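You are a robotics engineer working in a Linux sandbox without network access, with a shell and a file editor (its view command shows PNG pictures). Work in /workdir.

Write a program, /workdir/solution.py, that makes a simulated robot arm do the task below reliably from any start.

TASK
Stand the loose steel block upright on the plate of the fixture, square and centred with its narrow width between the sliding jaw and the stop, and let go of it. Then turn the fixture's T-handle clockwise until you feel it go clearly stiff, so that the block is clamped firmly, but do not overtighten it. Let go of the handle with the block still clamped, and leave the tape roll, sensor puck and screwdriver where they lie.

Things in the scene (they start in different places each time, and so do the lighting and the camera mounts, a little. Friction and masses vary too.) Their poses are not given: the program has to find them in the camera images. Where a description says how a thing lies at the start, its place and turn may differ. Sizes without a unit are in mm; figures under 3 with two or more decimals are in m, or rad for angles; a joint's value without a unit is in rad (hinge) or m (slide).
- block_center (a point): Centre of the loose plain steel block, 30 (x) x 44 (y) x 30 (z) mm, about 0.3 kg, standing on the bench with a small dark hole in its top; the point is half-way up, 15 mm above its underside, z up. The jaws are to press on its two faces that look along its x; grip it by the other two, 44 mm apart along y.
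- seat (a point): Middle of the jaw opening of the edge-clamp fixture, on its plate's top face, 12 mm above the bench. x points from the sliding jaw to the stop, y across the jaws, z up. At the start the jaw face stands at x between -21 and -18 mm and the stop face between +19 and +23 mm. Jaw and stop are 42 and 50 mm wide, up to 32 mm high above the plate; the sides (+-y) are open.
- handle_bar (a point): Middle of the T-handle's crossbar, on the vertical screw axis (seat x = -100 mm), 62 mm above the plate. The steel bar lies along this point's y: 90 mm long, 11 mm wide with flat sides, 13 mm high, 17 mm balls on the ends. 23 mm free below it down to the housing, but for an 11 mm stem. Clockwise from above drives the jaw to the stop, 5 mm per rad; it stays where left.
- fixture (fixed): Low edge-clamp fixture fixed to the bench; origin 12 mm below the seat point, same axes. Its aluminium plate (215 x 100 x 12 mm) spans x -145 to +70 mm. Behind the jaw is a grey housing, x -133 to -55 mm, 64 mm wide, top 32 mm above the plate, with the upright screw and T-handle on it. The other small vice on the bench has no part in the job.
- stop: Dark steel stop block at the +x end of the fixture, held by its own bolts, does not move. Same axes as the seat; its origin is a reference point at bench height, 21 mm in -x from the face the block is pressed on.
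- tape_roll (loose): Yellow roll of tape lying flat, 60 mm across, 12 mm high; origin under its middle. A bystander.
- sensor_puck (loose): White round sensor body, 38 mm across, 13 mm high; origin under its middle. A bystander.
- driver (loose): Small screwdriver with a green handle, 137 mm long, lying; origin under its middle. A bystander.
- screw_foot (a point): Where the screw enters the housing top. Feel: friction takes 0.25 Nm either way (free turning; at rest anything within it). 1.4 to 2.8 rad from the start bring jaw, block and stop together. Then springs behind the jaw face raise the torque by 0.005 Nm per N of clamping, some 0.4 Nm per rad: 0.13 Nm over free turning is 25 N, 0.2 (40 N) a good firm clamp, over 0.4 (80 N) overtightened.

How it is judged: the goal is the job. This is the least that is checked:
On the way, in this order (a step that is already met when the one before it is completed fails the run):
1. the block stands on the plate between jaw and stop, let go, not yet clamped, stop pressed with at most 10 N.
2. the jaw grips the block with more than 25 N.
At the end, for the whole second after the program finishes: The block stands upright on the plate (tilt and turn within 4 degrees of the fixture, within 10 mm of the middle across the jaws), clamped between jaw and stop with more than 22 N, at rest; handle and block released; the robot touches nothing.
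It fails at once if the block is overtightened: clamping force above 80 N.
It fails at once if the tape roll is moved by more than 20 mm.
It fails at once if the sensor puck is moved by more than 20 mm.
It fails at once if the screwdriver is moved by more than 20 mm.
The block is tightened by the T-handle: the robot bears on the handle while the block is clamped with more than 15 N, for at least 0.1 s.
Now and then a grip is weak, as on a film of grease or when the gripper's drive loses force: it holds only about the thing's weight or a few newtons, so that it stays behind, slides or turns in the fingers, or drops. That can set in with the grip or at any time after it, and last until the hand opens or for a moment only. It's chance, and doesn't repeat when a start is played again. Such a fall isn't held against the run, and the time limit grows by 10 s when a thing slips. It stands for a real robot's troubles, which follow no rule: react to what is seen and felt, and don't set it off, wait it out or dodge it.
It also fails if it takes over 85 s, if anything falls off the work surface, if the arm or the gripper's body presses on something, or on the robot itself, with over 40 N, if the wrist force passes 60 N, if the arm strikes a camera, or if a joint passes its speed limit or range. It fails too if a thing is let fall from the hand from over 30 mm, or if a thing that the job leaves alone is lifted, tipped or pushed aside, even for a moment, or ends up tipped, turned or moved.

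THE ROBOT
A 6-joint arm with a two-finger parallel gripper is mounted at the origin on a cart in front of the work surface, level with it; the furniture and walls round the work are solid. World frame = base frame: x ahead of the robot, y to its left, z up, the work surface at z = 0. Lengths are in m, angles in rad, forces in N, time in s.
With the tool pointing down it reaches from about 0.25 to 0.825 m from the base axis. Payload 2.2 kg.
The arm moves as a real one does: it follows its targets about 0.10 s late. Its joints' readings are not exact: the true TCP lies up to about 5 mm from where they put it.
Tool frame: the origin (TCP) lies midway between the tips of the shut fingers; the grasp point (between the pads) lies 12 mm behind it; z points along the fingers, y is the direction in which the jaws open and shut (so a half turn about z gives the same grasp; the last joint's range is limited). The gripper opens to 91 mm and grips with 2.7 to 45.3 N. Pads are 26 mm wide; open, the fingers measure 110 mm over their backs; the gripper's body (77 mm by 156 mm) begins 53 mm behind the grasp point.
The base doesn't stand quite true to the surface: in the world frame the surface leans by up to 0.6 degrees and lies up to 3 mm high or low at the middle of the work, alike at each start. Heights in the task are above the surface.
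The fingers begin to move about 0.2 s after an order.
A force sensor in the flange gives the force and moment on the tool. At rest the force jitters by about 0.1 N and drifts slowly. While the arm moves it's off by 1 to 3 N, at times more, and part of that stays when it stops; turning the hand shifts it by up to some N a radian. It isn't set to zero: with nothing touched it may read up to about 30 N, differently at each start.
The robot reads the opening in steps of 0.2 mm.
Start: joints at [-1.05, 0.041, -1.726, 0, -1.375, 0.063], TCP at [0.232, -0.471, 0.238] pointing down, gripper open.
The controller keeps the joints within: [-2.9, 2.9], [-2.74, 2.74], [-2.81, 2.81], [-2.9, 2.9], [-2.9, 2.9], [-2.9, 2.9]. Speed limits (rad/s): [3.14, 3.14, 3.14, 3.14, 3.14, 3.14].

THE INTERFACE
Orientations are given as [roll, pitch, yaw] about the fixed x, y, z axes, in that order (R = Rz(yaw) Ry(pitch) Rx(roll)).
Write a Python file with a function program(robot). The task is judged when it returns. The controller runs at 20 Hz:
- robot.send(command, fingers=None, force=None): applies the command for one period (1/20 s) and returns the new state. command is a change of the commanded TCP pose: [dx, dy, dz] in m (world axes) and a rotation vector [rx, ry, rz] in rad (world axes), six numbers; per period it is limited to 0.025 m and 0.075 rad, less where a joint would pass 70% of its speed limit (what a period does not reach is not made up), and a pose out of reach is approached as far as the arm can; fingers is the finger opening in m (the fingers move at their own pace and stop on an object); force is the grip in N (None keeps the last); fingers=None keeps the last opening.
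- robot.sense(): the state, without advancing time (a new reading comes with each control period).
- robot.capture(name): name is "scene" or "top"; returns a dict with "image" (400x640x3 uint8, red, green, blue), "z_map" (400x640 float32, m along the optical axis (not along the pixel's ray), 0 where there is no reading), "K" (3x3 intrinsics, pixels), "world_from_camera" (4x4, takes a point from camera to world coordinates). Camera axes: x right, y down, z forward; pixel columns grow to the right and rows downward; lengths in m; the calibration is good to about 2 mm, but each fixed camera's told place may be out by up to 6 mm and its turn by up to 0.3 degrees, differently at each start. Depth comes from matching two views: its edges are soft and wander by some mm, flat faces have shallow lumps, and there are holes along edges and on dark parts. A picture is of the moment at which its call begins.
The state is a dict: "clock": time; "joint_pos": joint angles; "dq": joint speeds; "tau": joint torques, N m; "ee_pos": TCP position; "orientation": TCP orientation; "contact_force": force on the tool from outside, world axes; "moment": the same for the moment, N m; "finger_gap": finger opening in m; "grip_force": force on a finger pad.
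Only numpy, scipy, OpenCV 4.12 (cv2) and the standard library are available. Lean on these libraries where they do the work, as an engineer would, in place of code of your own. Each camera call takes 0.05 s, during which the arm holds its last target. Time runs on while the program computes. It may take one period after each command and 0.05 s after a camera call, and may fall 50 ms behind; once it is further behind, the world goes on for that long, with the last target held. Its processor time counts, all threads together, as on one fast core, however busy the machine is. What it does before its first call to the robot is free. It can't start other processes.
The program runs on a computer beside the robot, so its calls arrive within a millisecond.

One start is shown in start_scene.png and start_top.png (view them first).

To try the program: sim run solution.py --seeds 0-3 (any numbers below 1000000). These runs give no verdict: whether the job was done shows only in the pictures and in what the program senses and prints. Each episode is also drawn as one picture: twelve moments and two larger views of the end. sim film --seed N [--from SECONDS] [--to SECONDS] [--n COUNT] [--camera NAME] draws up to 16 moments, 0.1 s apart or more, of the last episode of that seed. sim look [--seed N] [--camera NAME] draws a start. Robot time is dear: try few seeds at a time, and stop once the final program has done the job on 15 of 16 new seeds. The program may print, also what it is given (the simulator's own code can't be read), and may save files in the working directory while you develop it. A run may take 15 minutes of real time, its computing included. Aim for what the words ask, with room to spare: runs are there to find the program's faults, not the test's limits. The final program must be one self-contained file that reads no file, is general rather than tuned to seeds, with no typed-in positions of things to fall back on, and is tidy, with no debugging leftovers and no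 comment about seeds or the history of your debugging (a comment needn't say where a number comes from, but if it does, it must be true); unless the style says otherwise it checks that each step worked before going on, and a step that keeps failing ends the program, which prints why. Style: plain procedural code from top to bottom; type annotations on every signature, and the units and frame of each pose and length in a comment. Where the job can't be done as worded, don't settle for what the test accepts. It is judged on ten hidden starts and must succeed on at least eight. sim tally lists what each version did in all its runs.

View /workdir/start_scene.png

View /workdir/start_top.png

```bash
cd /workdir; ls -la; sim --help; sim run --help; sim look --help; sim film --help; python3 -V; nproc
```

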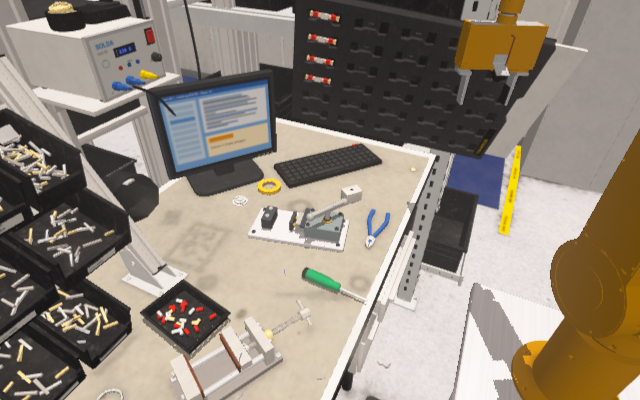

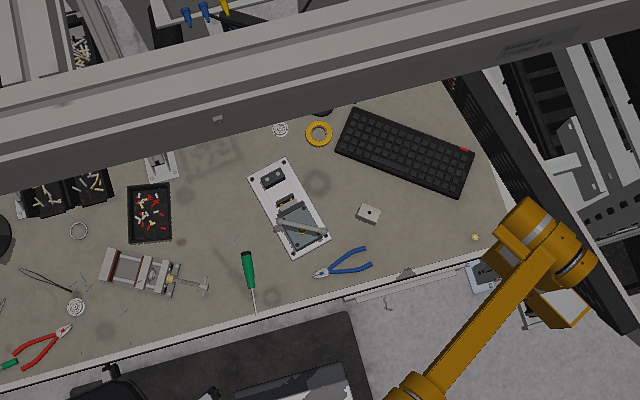

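```text
total 748
drwxr-xr-x  3 agent agent   4096 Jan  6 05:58 .
drwxr-xr-x 23 root  root    4096 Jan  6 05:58 ..
drwxr-xr-x  2 agent agent   4096 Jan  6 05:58 pics
-rw-r--r--  1 agent agent 374436 Jan  1  1970 start_scene.png
-rw-r--r--  1 agent agent 375675 Jan  1  1970 start_top.png
usage: sim [-h] {run,look,film,tally} ...

positional arguments:
  {run,look,film,tally}

options:
  -h, --help            show this help message and exit
usage: sim run [-h] [--seeds SEEDS] [--film] program

positional arguments:
  program

options:
  -h, --help     show this help message and exit
  --seeds SEEDS
  --film
usage: sim look [-h] [--seed SEED] [--camera CAMERA]

options:
  -h, --help       show this help message and exit
  --seed SEED
  --camera CAMERA
usage: sim film [-h] [--seed SEED] [--from START] [--to STOP] [--n N]
                [--camera CAMERA]

options:
  -h, --help       show this help message and exit
  --seed SEED
  --from START
  --to STOP
  --n N
  --camera CAMERA
Python 3.13.15
4
```

```bash
cd /workdir; mkdir -p dev data; cat > dev/grab.py <<'E'
import numpy as np, pickle, time, os
def program(robot):
    s=robot.sense(); print(s)
    d={'s':s}
    for n in ('top','scene'):
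        d[n]=[robot.capture(n) for _ in range(3)]
    k=len(os.listdir('/workdir/data'))
    pickle.dump(d,open('/workdir/data/g_%d.pkl'%int(abs(d['top'][0]['world_from_camera'][0,3])*1e7),'wb'))
    print(d['top'][0]['K'],d['top'][0]['world_from_camera'],d['scene'][0]['K'],d['scene'][0]['world_from_camera'])
E
time sim run dev/grab.py --seeds 0-5; ls -la data pics; sim tally
```

```text
seed 0: ran (1.6 s)
  peaks (forces smoothed over 0.04 s; joint_speed as a share of its limit): {'wrist_N': 0.01, 'joint_speed': 0.0}
  printed:
    {'clock': 0.0, 'joint_pos': array([-1.05042022e+00,  4.16231845e-02, -1.72703002e+00,  1.34055559e-04,
           -1.37459409e+00,  6.25622026e-02]), 'dq': array([ 0.0015649 , -0.00123848, -0.00346244, -0.00199911, -0.00416604,
           -0.00025985]), 'tau': array([ 9.28810055e-02, -1.98634082e+01,  1.27725274e+01, -4.73091738e-01,
           -2.42406676e-02,  1.15885635e-02]), 'ee_pos': array([ 0.23186373, -0.47057496,  0.23765667]), 'orientation': array([-3.14156492e+00,  1.65962376e-03, -1.11300865e+00]), 'contact_force': array([  6.25563928,  12.05688733, -20.1974257 ]), 'moment': array([ 0.37688082, -0.01948814,  0.105968  ]), 'grip_force': 0.0, 'finger_gap': 0.091392}
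    [[626.44636398   0.         318.56486833]
     [  0.         626.44636398 187.5636756 ]
     [  0.           0.           1.        ]] [[-0.20950747 -0.95420295  0.21354942  0.25340843]
     [-0.97777056  0.20255578 -0.05418381 -0.10732834]
     [ 0.00844668 -0.22015425 -0.9754285   1.35363053]
     [ 0.          0.          0.          1.        ]] [[370.15142926   0.         318.37514401]
     [  0.         370.15142926 194.10988817]
     [  0.           0.           1.        ]] [[-0.91392225 -0.22986599  0.33452615  0.22168827]
     [-0.40555488  0.55060173 -0.72963208  0.40198398]
     [-0.01647308 -0.8024957  -0.59643045  0.56784182]
     [ 0.          0.          0.          1.        ]]
seed 1: ran (1.6 s)
  peaks (forces smoothed over 0.04 s; joint_speed as a share of its limit): {'wrist_N': 0.01, 'joint_speed': 0.0}
  printed:
    {'clock': 0.0, 'joint_pos': array([-1.05040265e+00,  4.16392922e-02, -1.72705454e+00,  1.16560404e-04,
           -1.37458912e+00,  6.26086925e-02]), 'dq': array([-0.00112319,  0.00065643, -0.00288912, -0.00054307,  0.00331407,
            0.0031319 ]), 'tau': array([ 9.91131825e-02, -1.99010941e+01,  1.27867514e+01, -4.68823762e-01,
            7.51711981e-03,  2.68556928e-02]), 'ee_pos': array([ 0.23186335, -0.47056616,  0.23763655]), 'orientation': array([-3.14158435e+00,  1.69413562e-03, -1.11303415e+00]), 'contact_force': array([  1.80473881, -11.47026281,  -5.20753398]), 'moment': array([ 0.03579317,  0.01154886, -0.00065459]), 'grip_force': 0.0, 'finger_gap': 0.091392}
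    [[626.44636398   0.         318.56486833]
     [  0.         626.44636398 187.5636756 ]
     [  0.           0.           1.        ]] [[-2.96661539e-01 -9.35955974e-01  1.89679589e-01  2.53181940e-01]
     [-9.54982676e-01  2.90721556e-01 -5.90683109e-02 -1.18050813e-01]
     [ 1.41393299e-04 -1.98664017e-01 -9.80067645e-01  1.34922369e+00]
     [ 0.00000000e+00  0.00000000e+00  0.00000000e+00  1.00000000e+00]] [[370.15142926   0.         318.37514401]
     [  0.         370.15142926 194.10988817]
     [  0.           0.           1.        ]] [[-8.89390111e-01 -2.75241714e-01  3.65003053e-01  2.37860964e-01]
     [-4.57148849e-01  5.36183642e-01 -7.09592864e-01  4.20387453e-01]
     [-3.99110179e-04 -7.97965602e-01 -6.02702861e-01  5.70369161e-01]
     [ 0.00000000e+00  0.00000000e+00  0.00000000e+00  1.00000000e+00]]
seed 2: ran (1.6 s)
  peaks (forces smoothed over 0.04 s; joint_speed as a share of its limit): {'wrist_N': 0.01, 'joint_speed': 0.0}
  printed:
    {'clock': 0.0, 'joint_pos': array([-1.05037899e+00,  4.16398938e-02, -1.72704323e+00,  1.32416533e-04,
           -1.37460824e+00,  6.26227933e-02]), 'dq': array([-0.00160794, -0.00177053,  0.00290223,  0.00102122,  0.00143054,
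           -0.00311813]), 'tau': array([  0.09298425, -19.926427  ,  12.77140426,  -0.47366466,
            -0.02163293,  -0.02060884]), 'ee_pos': array([ 0.23187787, -0.47055719,  0.2376413 ]), 'orientation': array([-3.14156938e+00,  1.70351233e-03, -1.11302769e+00]), 'contact_force': array([ -0.46741804,  -4.3905503 , -17.32651916]), 'moment': array([ 0.12970569, -0.25104736,  0.06132208]), 'grip_force': 0.0, 'finger_gap': 0.091392}
    [[626.44636398   0.         318.56486833]
     [  0.         626.44636398 187.5636756 ]
     [  0.           0.           1.        ]] [[-2.33427291e-01 -9.49741021e-01  2.08575387e-01  2.39471548e-01]
     [-9.72373392e-01  2.28280178e-01 -4.87662417e-02 -1.25368141e-01]
     [-1.29832629e-03 -2.14196529e-01 -9.76789722e-01  1.37815427e+00]
     [ 0.00000000e+00  0.00000000e+00  0.00000000e+00  1.00000000e+00]] [[370.15142926   0.         318.37514401]
     [  0.         370.15142926 194.10988817]
     [  0.           0.           1.        ]] [[-0.89632107 -0.27214848  0.35006249  0.21702857]
     [-0.44337085  0.54020389 -0.71526362  0.40174564]
     [ 0.00555278 -0.79631336 -0.60485883  0.57643876]
     [ 0.          0.          0.          1.        ]]
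seed 3: ran (1.6 s)
  peaks (forces smoothed over 0.04 s; joint_speed as a share of its limit): {'wrist_N': 0.01, 'joint_speed': 0.0}
  printed:
    {'clock': 0.0, 'joint_pos': array([-1.05039604e+00,  4.16367313e-02, -1.72706079e+00,  1.30419125e-04,
           -1.37456547e+00,  6.25994314e-02]), 'dq': array([-0.0022481 ,  0.0019134 ,  0.0008557 ,  0.001795  , -0.00169275,
           -0.00220528]), 'tau': array([ 6.89305805e-02, -1.99689888e+01,  1.27649297e+01, -4.41422222e-01,
           -8.07125543e-03, -4.02844712e-03]), 'ee_pos': array([ 0.23187224, -0.47056651,  0.23763411]), 'orientation': array([-3.14156952e+00,  1.67505917e-03, -1.11302098e+00]), 'contact_force': array([ 5.68364549, -0.02739495,  0.52190997]), 'moment': array([-0.01104379, -0.07256155,  0.05054647]), 'grip_force': 0.0, 'finger_gap': 0.091392}
    [[626.44636398   0.         318.56486833]
     [  0.         626.44636398 187.5636756 ]
     [  0.           0.           1.        ]] [[-0.20360201 -0.95909081  0.19670038  0.25471875]
     [-0.9790177   0.1977194  -0.0493091  -0.12583074]
     [ 0.00840043 -0.20261258 -0.97922294  1.37306503]
     [ 0.          0.          0.          1.        ]] [[370.15142926   0.         318.37514401]
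     [  0.         370.15142926 194.10988817]
     [  0.           0.           1.        ]] [[-0.8899254  -0.28996392  0.35207059  0.22658414]
     [-0.45559833  0.52871606 -0.71616304  0.41345203]
     [ 0.02151607 -0.79773445 -0.60262493  0.58061309]
     [ 0.          0.          0.          1.        ]]
seed 4: ran (1.6 s)
  peaks (forces smoothed over 0.04 s; joint_speed as a share of its limit): {'wrist_N': 0.01, 'joint_speed': 0.0}
  printed:
    {'clock': 0.0, 'joint_pos': array([-1.05039851e+00,  4.16400322e-02, -1.72704819e+00,  1.44512349e-04,
           -1.37458545e+00,  6.25982333e-02]), 'dq': array([-0.00080377,  0.00089169, -0.00067536, -0.00211641, -0.00271896,
            0.0006648 ]), 'tau': array([ 8.79722542e-02, -1.99487254e+01,  1.27648010e+01, -4.62267825e-01,
           -4.73346622e-02, -1.56337757e-02]), 'ee_pos': array([ 0.23187414, -0.47056406,  0.23763818]), 'orientation': array([-3.14155640e+00,  1.68660138e-03, -1.11302500e+00]), 'contact_force': array([-14.14016298,  -1.17852325,  -4.27956183]), 'moment': array([-0.05733398,  0.38566615,  0.09654523]), 'grip_force': 0.0, 'finger_gap': 0.091392}
    [[626.44636398   0.         318.56486833]
     [  0.         626.44636398 187.5636756 ]
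     [  0.           0.           1.        ]] [[-2.69306122e-01 -9.38744554e-01  2.15018313e-01  2.55369935e-01]
     [-9.63053874e-01  2.62228898e-01 -6.13452605e-02 -1.19868443e-01]
     [ 1.20351391e-03 -2.23594874e-01 -9.74681427e-01  1.34583304e+00]
     [ 0.00000000e+00  0.00000000e+00  0.00000000e+00  1.00000000e+00]] [[370.15142926   0.         318.37514401]
     [  0.         370.15142926 194.10988817]
     [  0.           0.           1.        ]] [[-0.89697233 -0.2766846   0.34479888  0.23307929]
     [-0.44196198  0.54269752 -0.71424717  0.42434362]
     [ 0.0104997  -0.79304794 -0.60906873  0.59199922]
     [ 0.          0.          0.          1.        ]]
seed 5: ran (1.6 s)
  peaks (forces smoothed over 0.04 s; joint_speed as a share of its limit): {'wrist_N': 0.01, 'joint_speed': 0.0}
  printed:
    {'clock': 0.0, 'joint_pos': array([-1.05039471e+00,  4.16213954e-02, -1.72705276e+00,  1.03615777e-04,
           -1.37458212e+00,  6.25761485e-02]), 'dq': array([ 0.00067734,  0.00407366, -0.00146481, -0.00385075,  0.00027321,
           -0.00032097]), 'tau': array([ 9.08149650e-02, -2.00013982e+01,  1.27360155e+01, -4.49021729e-01,
           -5.50480883e-02,  1.34727456e-02]), 'ee_pos': array([ 0.23186533, -0.47056894,  0.23764736]), 'orientation': array([ 3.14159001e+00,  1.66672068e-03, -1.11299115e+00]), 'contact_force': array([  2.77296502, -14.18638781,  -2.76882709]), 'moment': array([-0.97977758, -0.11961801, -0.37697322]), 'grip_force': 0.0, 'finger_gap': 0.091392}
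    [[626.44636398   0.         318.56486833]
     [  0.         626.44636398 187.5636756 ]
     [  0.           0.           1.        ]] [[-0.23227626 -0.94736522  0.22033356  0.22980743]
     [-0.97264326  0.22540242 -0.05620354 -0.11946868]
     [ 0.00358157 -0.2273607  -0.97380403  1.37585479]
     [ 0.          0.          0.          1.        ]] [[370.15142926   0.         318.37514401]
     [  0.         370.15142926 194.10988817]
     [  0.           0.           1.        ]] [[-0.88852521 -0.25712451  0.38001309  0.22859174]
     [-0.45878702  0.50892393 -0.72836179  0.42965212]
     [-0.00611809 -0.82151288 -0.57015713  0.56890619]
     [ 0.          0.          0.          1.        ]]
6 run
data:
total 63032
drwxr-xr-x 2 agent agent     4096 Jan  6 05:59 .
drwxr-xr-x 5 agent agent     4096 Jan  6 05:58 ..
-rw-r--r-- 1 agent agent 10755056 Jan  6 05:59 g_2298074.pkl
-rw-r--r-- 1 agent agent 10755056 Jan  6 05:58 g_2394715.pkl
-rw-r--r-- 1 agent agent 10755056 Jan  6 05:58 g_2531819.pkl
-rw-r--r-- 1 agent agent 10755056 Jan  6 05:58 g_2534084.pkl
-rw-r--r-- 1 agent agent 10755056 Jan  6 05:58 g_2547187.pkl
-rw-r--r-- 1 agent agent 10755056 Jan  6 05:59 g_2553699.pkl

pics:
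total 8
drwxr-xr-x 2 agent agent 4096 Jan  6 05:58 .
drwxr-xr-x 5 agent agent 4096 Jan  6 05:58 ..
version 1, dev/grab.py: 6 runs, on seeds 0-5; peak wrist force 0 N, highest fall 0 mm, largest shift of a thing to be left alone 0 mm
The program as it stands hasn't run.

real	0m22.983s
user	0m0.032s
sys	0m0.007s
```

```bash
cd /workdir; cd data; mv g_2534084.pkl s0.pkl; mv g_2531819.pkl s1.pkl; mv g_2394715.pkl s2.pkl; mv g_2547187.pkl s3.pkl; mv g_2553699.pkl s4.pkl; mv g_2298074.pkl s5.pkl; cd ..
cat > dev/v.py <<'E'
import numpy as np,pickle,cv2
def cloud(c):
    K=c['K'];z=c['z_map'];v,u=np.mgrid[:400,:640]
    P=np.stack([(u-K[0,2])/K[0,0]*z,(v-K[1,2])/K[1,1]*z,z],-1)
    T=c['world_from_camera'];return P@T[:3,:3].T+T[:3,3]
if __name__=='__main__':
  for cam,box in (('top',(200,100,440,300)),('scene',(200,130,440,330))):
    rows=[]
    for s in range(6):
        d=pickle.load(open(f'data/s{s}.pkl','rb'));c=d[cam][0];P=cloud(c)
        h=cv2.applyColorMap(np.clip((P[...,2]+.01)/.1*255,0,255).astype(np.uint8),cv2.COLORMAP_TURBO);h[c['z_map']==0]=0
        x0,y0,x1,y1=box
        rows.append(np.hstack([cv2.resize(a[y0:y1,x0:x1],None,fx=3,fy=3,interpolation=cv2.INTER_NEAREST) for a in (c['image'][...,::-1],h)]))
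        print(np.abs(d[cam][0]['z_map']-d[cam][1]['z_map'])[200:220,220:240].mean(), np.abs(d[cam][0]['image']*1.-d[cam][1]['image']).mean())
    cv2.imwrite(f'pics/{cam}_a.png',np.vstack(rows[:3]));cv2.imwrite(f'pics/{cam}_b.png',np.vstack(rows[3:]))
E
python3 dev/v.py
```

View /workdir/pics/top_a.png

View /workdir/pics/scene_a.png

View /workdir/pics/top_b.png

```text
0.027457017 0.70301171875
0.08095233 0.7002916666666666
0.01729223 0.6949479166666667
0.017869726 0.7164127604166667
0.017475782 0.6886236979166667
0.102515094 0.7223841145833333
0.0026444488 0.5582747395833333
0.012084701 0.59657421875
0.0072254157 0.5832083333333333
0.013518601 0.6061770833333333
0.0068689496 0.5949791666666666
0.02397539 0.6723854166666666
```

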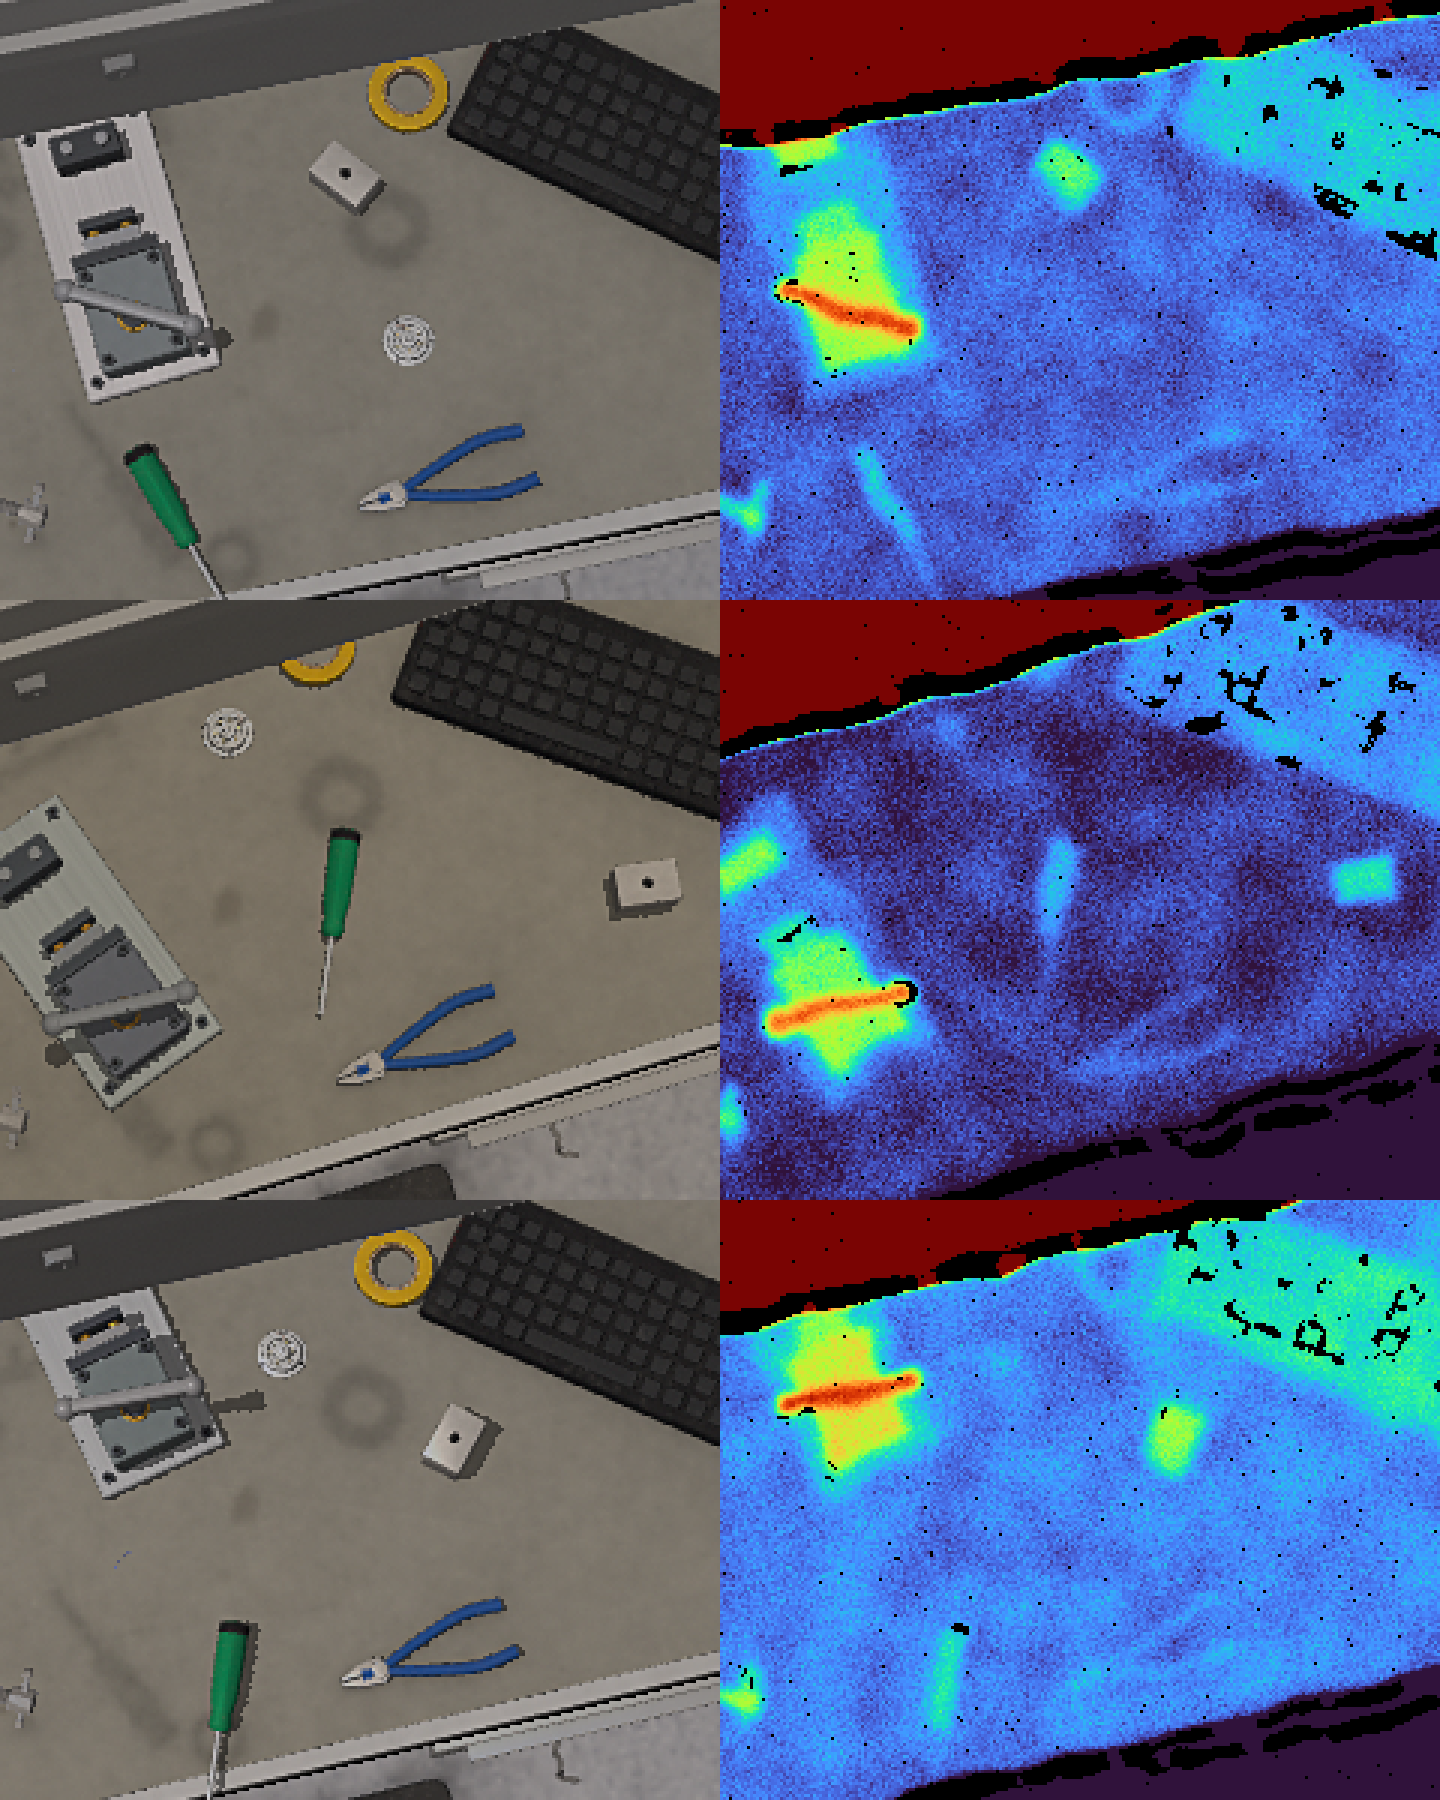

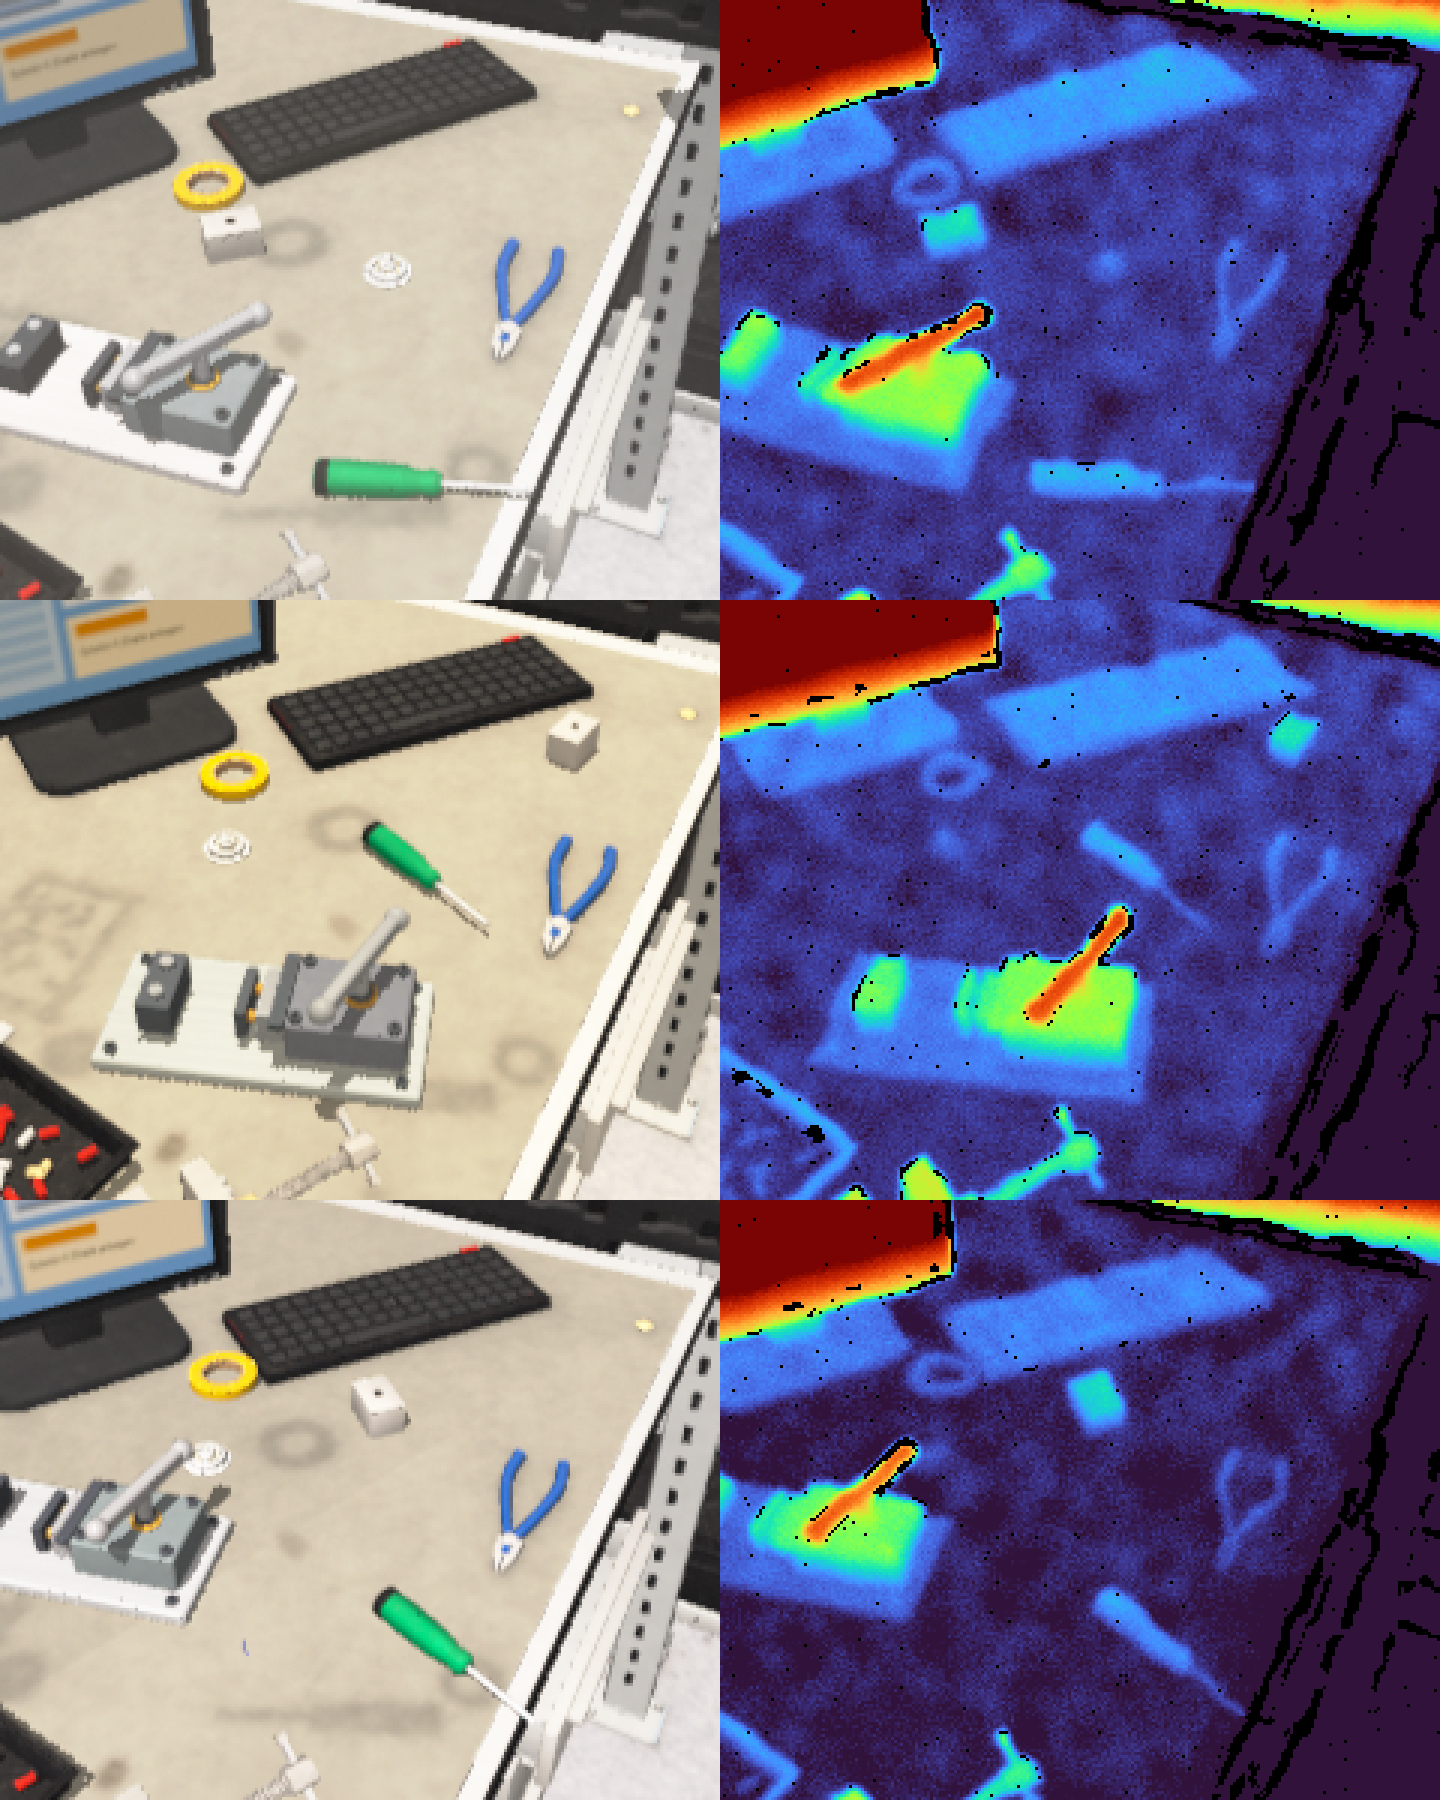

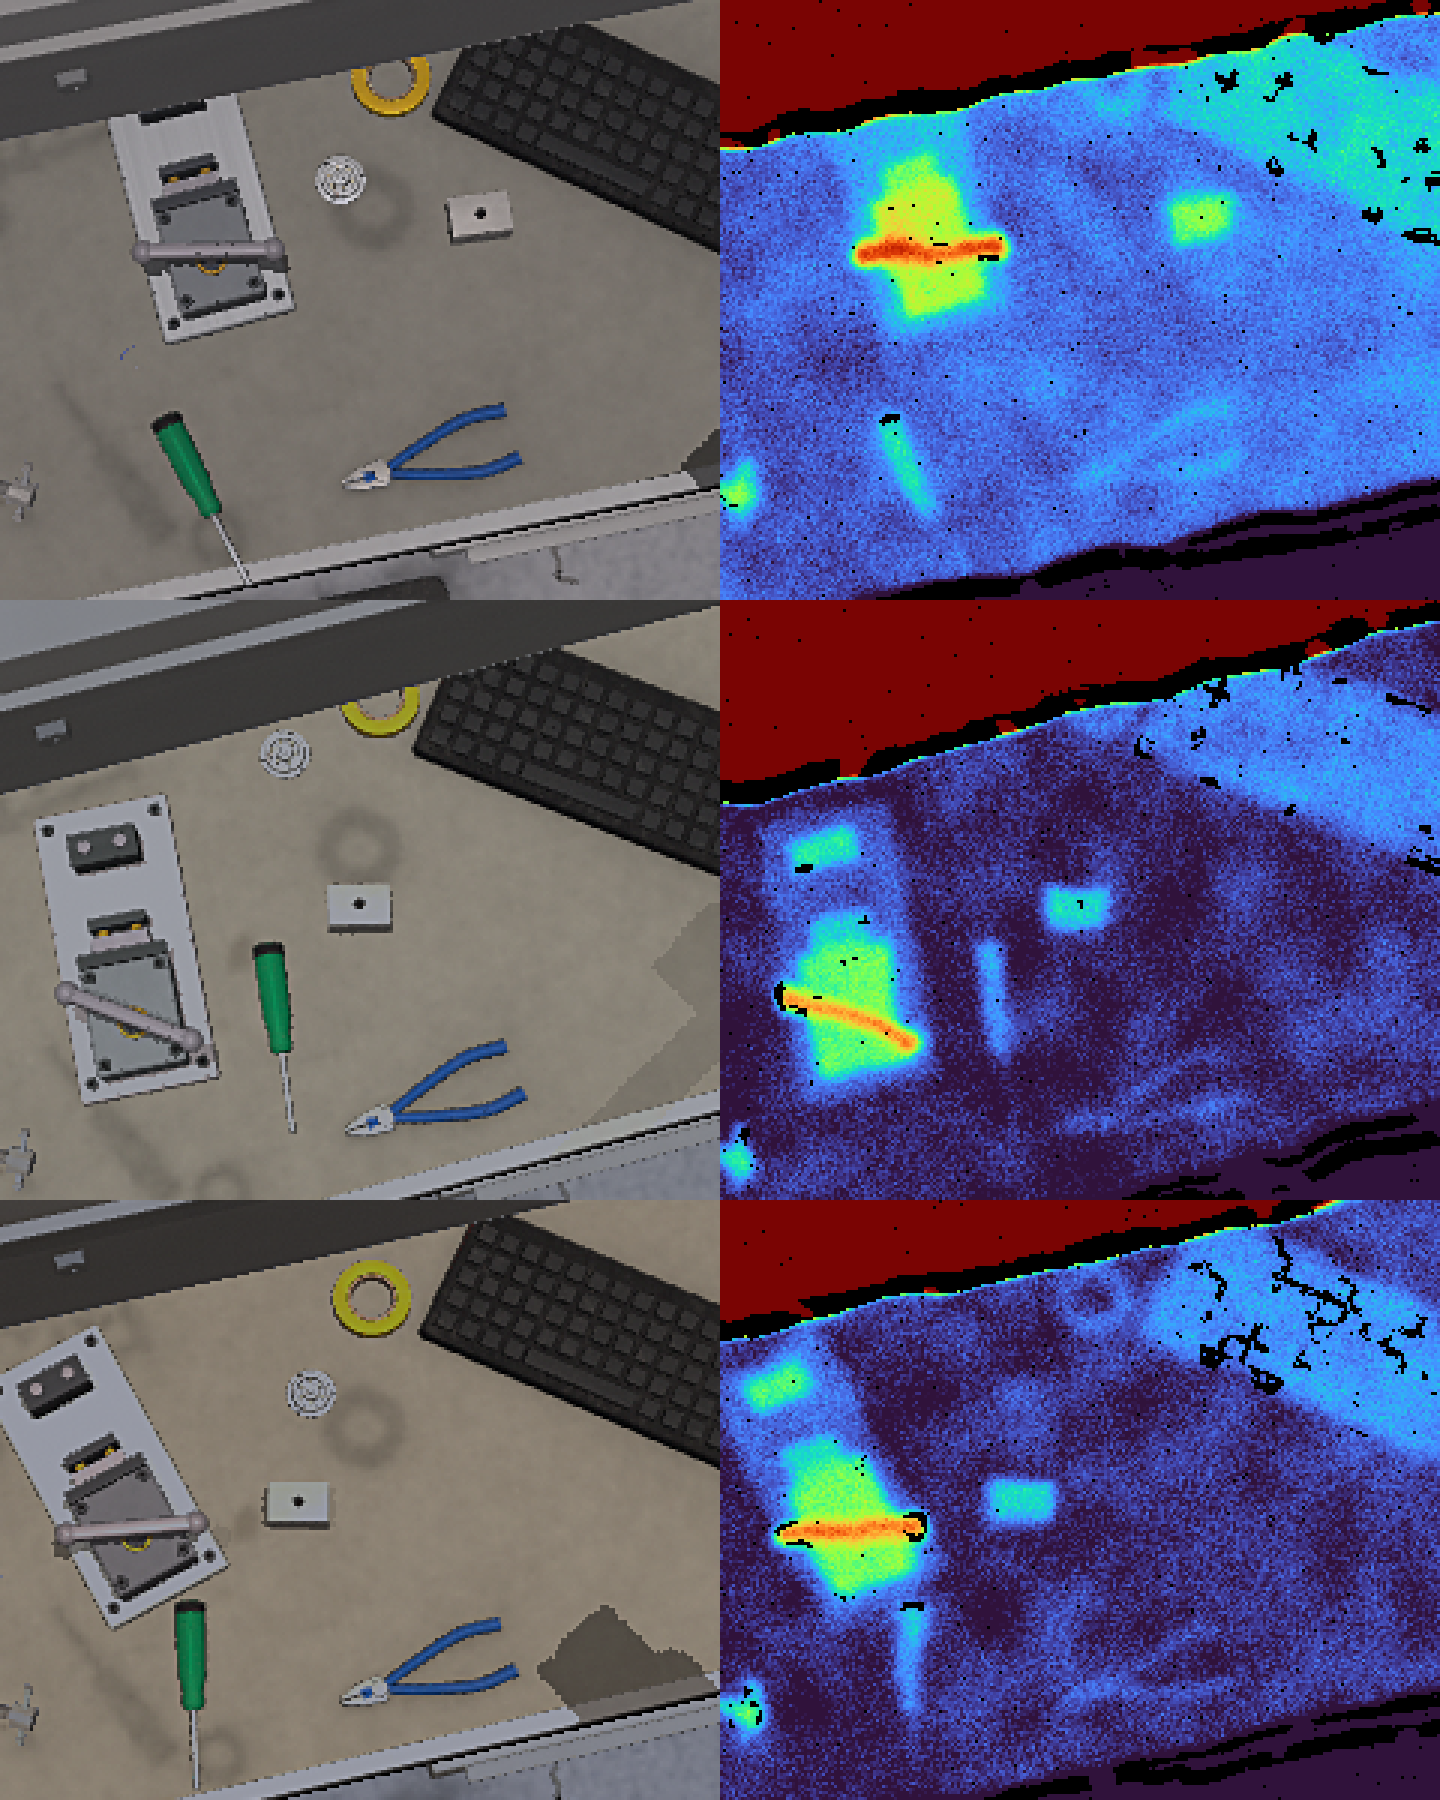

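```bash
cd /workdir; cat > dev/v2.py <<'E'
import numpy as np,pickle,cv2,sys
sys.path.insert(0,'dev')
from v import cloud
def plane(P,ok):
    m=ok&(P[...,0]>.35)&(P[...,0]<.75)&(abs(P[...,1]+.1)<.3)&(abs(P[...,2])<.03)
    Q=P[m];A=np.c_[Q[:,:2]-[.5,-.1],np.ones(len(Q))];c=np.array([0,0,np.median(Q[:,2])])
    for t in (.008,.005,.004,.003,.003):
        k=abs(Q[:,2]-A@c)<t;c=np.linalg.lstsq(A[k],Q[k,2],rcond=None)[0]
    return c
def ortho(c,x0,x1,y0,y1,r,zm,zmax=9):
    P=cloud(c);ok=(c['z_map']>0)&(P[...,2]<zmax)
    Q=P[ok];C=c['image'][ok][:,::-1];o=np.argsort(Q[:,2]);Q=Q[o];C=C[o]
    H,W=int((x1-x0)/r),int((y1-y0)/r)
    i=((x1-Q[:,0])/r).astype(int);j=((y1-Q[:,1])/r).astype(int);k=(i>=0)&(i<H)&(j>=0)&(j<W)
    im=np.zeros((H,W,3),np.uint8);h=np.zeros((H,W,3),np.uint8)
    im[i[k],j[k]]=C[k];h[i[k],j[k]]=cv2.applyColorMap(np.clip((Q[k,2]+.01)/zm*255,0,255).astype(np.uint8)[:,None],cv2.COLORMAP_TURBO)[:,0]
    return np.hstack([im,h])
if __name__=='__main__':
  for s in range(6):
    d=pickle.load(open(f'data/s{s}.pkl','rb'))
    for cam in ('top','scene'):
        c=d[cam][0];P=cloud(c);print(s,cam,plane(P,c['z_map']>0).round(4),end=' ')
        a,b=[cv2.blur(np.where((d[cam][0]['z_map']>0)&(d[cam][i]['z_map']>0),d[cam][0]['z_map']-d[cam][i]['z_map'],0),(7,7)) for i in (1,2)]
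        print(np.median(abs(a[180:260,300:400])),np.median(abs(d[cam][0]['z_map']-d[cam][1]['z_map'])[180:260,300:400]))
  d=pickle.load(open(f'data/s0.pkl','rb'))
  cv2.imwrite('pics/o.png',cv2.resize(np.vstack([ortho(d[c][0],-.1,1.1,-.8,.7,.004,1.) for c in ('top','scene')]),None,fx=2,fy=2,interpolation=0))
E
python3 dev/v2.py
```

View /workdir/pics/o.png

```text
0 top [ 0.0015 -0.0058  0.0013] 0.0012114644 0.0029777288
0 scene [-0.0028 -0.001  -0.0048] 0.0011133759 0.001952827
1 top [-0.002  -0.0019 -0.0046] 0.001273677 0.0030272603
1 scene [ 0.0016 -0.0015 -0.0053] 0.0010594239 0.0019882023
2 top [ 0.0035 -0.0038  0.0067] 0.0012313772 0.0030968785
2 scene [-0.0002 -0.0018 -0.0082] 0.0010595231 0.0019676387
3 top [ 0.0044 -0.011   0.0025] 0.0014574626 0.0031218529
3 scene [ 0.0031 -0.0103 -0.0019] 0.0011772416 0.0020172298
4 top [ 0.0026 -0.0045 -0.0076] 0.0012964765 0.0030712485
4 scene [-0.0032 -0.0073  0.0018] 0.0011516755 0.0020909905
5 top [ 0.0041 -0.0052 -0.0066] 0.0011163659 0.0030449629
5 scene [-0.0011 -0.0069  0.0021] 0.001056589 0.0019606948
```

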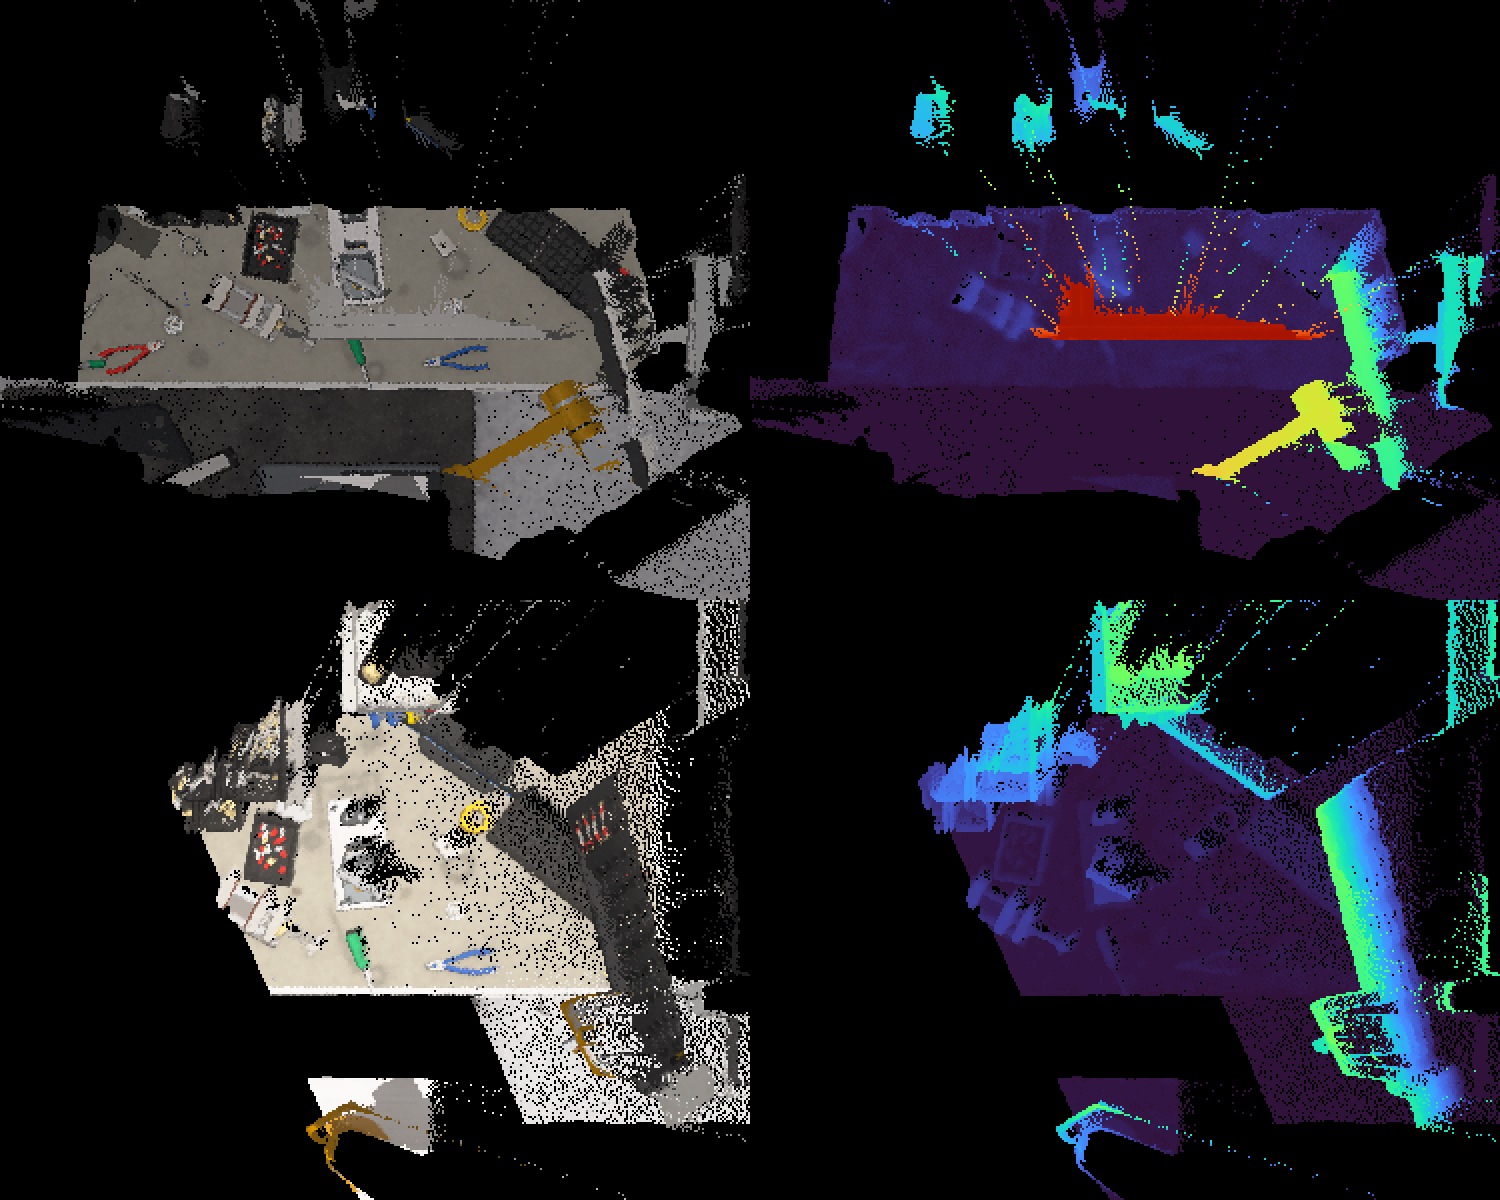

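```bash
cd /workdir; cat > dev/probe.py <<'E'
import numpy as np, pickle, cv2
from scipy.spatial.transform import Rotation as Rot
from scipy import ndimage
def look(robot,name,n):
    cs=[robot.capture(name) for _ in range(n)]
    Z=np.stack([c['z_map'] for c in cs]);k=(Z>0).sum(0)
    c=dict(cs[0]);c['z_map']=np.where(k>=n/2,Z.sum(0)/np.maximum(k,1),0).astype(np.float32);c['image']=np.mean([c['image'] for c in cs],0).astype(np.uint8);c['one']=cs[0]['z_map']
    return c
def cloud(c):
    K=c['K'];z=c['z_map'];v,u=np.mgrid[:400,:640]
    P=np.stack([(u-K[0,2])/K[0,0]*z,(v-K[1,2])/K[1,1]*z,z],-1)
    T=c['world_from_camera'];return P@T[:3,:3].T+T[:3,3]
def program(robot):
    D={};log=[]
    D['scene']=look(robot,'scene',12);D['top']=look(robot,'top',12)
    P=cloud(D['scene']);m=(P[...,2]>.06)&(P[...,2]<.09)&(abs(P[...,0]-.52)<.14)&(abs(P[...,1]+.06)<.14)
    c=np.median(P[m],0);print(c)
    s=robot.sense();p=s['ee_pos'].copy();R=Rot.from_euler('xyz',s['orientation'])
    def go(q,yaw,T,f=None):
        nonlocal p,R
        R1=Rot.from_euler('xyz',[np.pi,0,yaw]);w=(R1*R.inv()).as_rotvec();d=np.array(q)-p;n=int(T*20);a0=0
        for i in range(1,n+1):
            t=i/n;a=t**3*(10-15*t+6*t*t);log.append(robot.send(np.r_[d*(a-a0),w*(a-a0)],fingers=f));a0=a
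        for i in range(10):log.append(robot.send(np.zeros(6)))
        p=np.array(q);R=R1
        print(p,yaw,log[-1]['ee_pos']-p,log[-1]['joint_pos'].round(2),log[-1]['contact_force'].round(2),log[-1]['moment'].round(3))
    def snap(n):D[n]=(robot.sense(),look(robot,'scene',8),look(robot,'top',4))
    go([.38,-.25,.2],-.5,2)
    go([c[0]+.1,c[1],.12],0,2);go([c[0]+.1,c[1],.075],0,1,.044);snap('a')
    go([c[0]+.1,c[1],.12],0,1);go([c[0]+.1,c[1],.12],np.pi/2,2);snap('b')
    go([c[0],c[1],.12],np.pi/2,1,0.);snap('c')
    go([c[0],c[1],.12],0,3);go([c[0],c[1],.12],-np.pi/2,3);snap('d')
    go([c[0],c[1],.12],0,3);go([c[0],c[1],.12],np.pi/2,3)
    D['log']=log
    pickle.dump(D,open('/workdir/data/probe.pkl','wb'))
E
sim run dev/probe.py --seeds 0
cat > dev/v3.py <<'E'
import numpy as np,pickle,cv2,sys
sys.path.insert(0,'dev')
from v import cloud
D=pickle.load(open('data/probe.pkl','rb'))
def pan(c,box,zm=.1,f=5):
    P=cloud(c);h=cv2.applyColorMap(np.clip((P[...,2]+.01)/zm*255,0,255).astype(np.uint8),cv2.COLORMAP_TURBO);h[c['z_map']==0]=0
    x0,y0,x1,y1=box
    return np.hstack([cv2.resize(a[y0:y1,x0:x1],None,fx=f,fy=f,interpolation=cv2.INTER_NEAREST) for a in (c['image'][...,::-1],h)])
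cv2.imwrite('pics/p1.png',np.vstack([pan(D['scene'],(170,180,320,300)),pan(D['top'],(190,120,340,245))]))
cv2.imwrite('pics/p2.png',np.vstack([pan(D[k][1],(130,130,330,290),.2,4) for k in 'abc']))
import matplotlib;matplotlib.use('Agg');import matplotlib.pyplot as pl
L=D['log'];f,a=pl.subplots(4,1,figsize=(14,12));t=[s['clock'] for s in L]
for x,k in zip(a,('contact_force','moment','joint_pos','finger_gap')):x.plot(t,[s[k]-(L[0][k] if k[0] in 'cm' else 0) for s in L]);x.grid()
pl.savefig('pics/p3.png')
E
python3 dev/v3.py; ls pics
```

```text
seed 0: ran (30.9 s)
  peaks (forces smoothed over 0.04 s; joint_speed as a share of its limit): {'wrist_N': 0.71, 'joint_speed': 0.47}
  printed:
    [ 0.53170202 -0.01286696  0.06953173]
    [ 0.38 -0.25  0.2 ] -0.5 [ 0.00013337 -0.00041859  0.00112082] [-0.51 -0.12 -1.96  0.   -1.3  -0.01] [  2.01  11.49 -20.36] [0.261 0.061 0.072]
    [ 0.63170202 -0.01286696  0.12      ] 0 [ 0.00073935 -0.00035734  0.00091791] [ 0.03  0.39 -1.56  0.   -1.19  0.03] [ -0.36   9.73 -20.42] [0.143 0.071 0.029]
    [ 0.63170202 -0.01286696  0.075     ] 0 [ 0.00029418 -0.00037999  0.00089902] [ 0.03  0.44 -1.59  0.   -1.11  0.03] [ -0.15   9.56 -20.07] [0.144 0.057 0.02 ]
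    [ 0.63170202 -0.01286696  0.12      ] 0 [-1.48268588e-05 -2.66872736e-04  7.26508967e-04] [ 0.03  0.39 -1.56 -0.   -1.19  0.03] [ -0.18   9.84 -20.76] [0.139 0.055 0.025]
    [ 0.63170202 -0.01286696  0.12      ] 1.5707963267948966 [0.00068723 0.00035403 0.00197844] [ 0.03  0.39 -1.55  0.   -1.2  -1.54] [  0.97   0.74 -20.86] [-0.012 -0.219 -0.009]
    [ 0.53170202 -0.01286696  0.12      ] 1.5707963267948966 [ 0.00015522 -0.00039082  0.00071102] [ 0.04  0.15 -1.84  0.   -1.14 -1.54] [  1.33   0.09 -20.41] [-0.025 -0.217 -0.012]
    [ 0.53170202 -0.01286696  0.12      ] 0 [ 0.00012601 -0.00010868  0.00080092] [ 0.04  0.15 -1.85  0.   -1.14  0.04] [ -0.16   9.34 -20.12] [0.142 0.046 0.018]
    [ 0.53170202 -0.01286696  0.12      ] -1.5707963267948966 [ 0.00020433 -0.00023777  0.00088677] [ 0.04  0.15 -1.85 -0.   -1.14  1.61] [  8.84  11.2  -20.18] [ 0.434 -0.099  0.124]
    [ 0.53170202 -0.01286696  0.12      ] 0 [-0.00047285  0.00011449  0.00020941] [ 0.04  0.15 -1.85 -0.   -1.14  0.04] [ -0.35   9.44 -19.63] [0.15  0.059 0.023]
    [ 0.53170202 -0.01286696  0.12      ] 1.5707963267948966 [ 0.0008662  -0.00034689  0.00161351] [ 0.04  0.15 -1.84  0.   -1.14 -1.54] [  1.06   0.2  -20.36] [-0.026 -0.203 -0.019]
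seed 0 drawn, picture: /workdir/pics/film_7_0.png
1 run
film_7_0.png
o.png
p1.png
p2.png
scene_a.png
scene_b.png
top_a.png
top_b.png
Traceback (most recent call last):
  File "/workdir/dev/v3.py", line 11, in <module>
    import matplotlib;matplotlib.use('Agg');import matplotlib.pyplot as pl
    ^^^^^^^^^^^^^^^^^
ModuleNotFoundError: No module named 'matplotlib'
```

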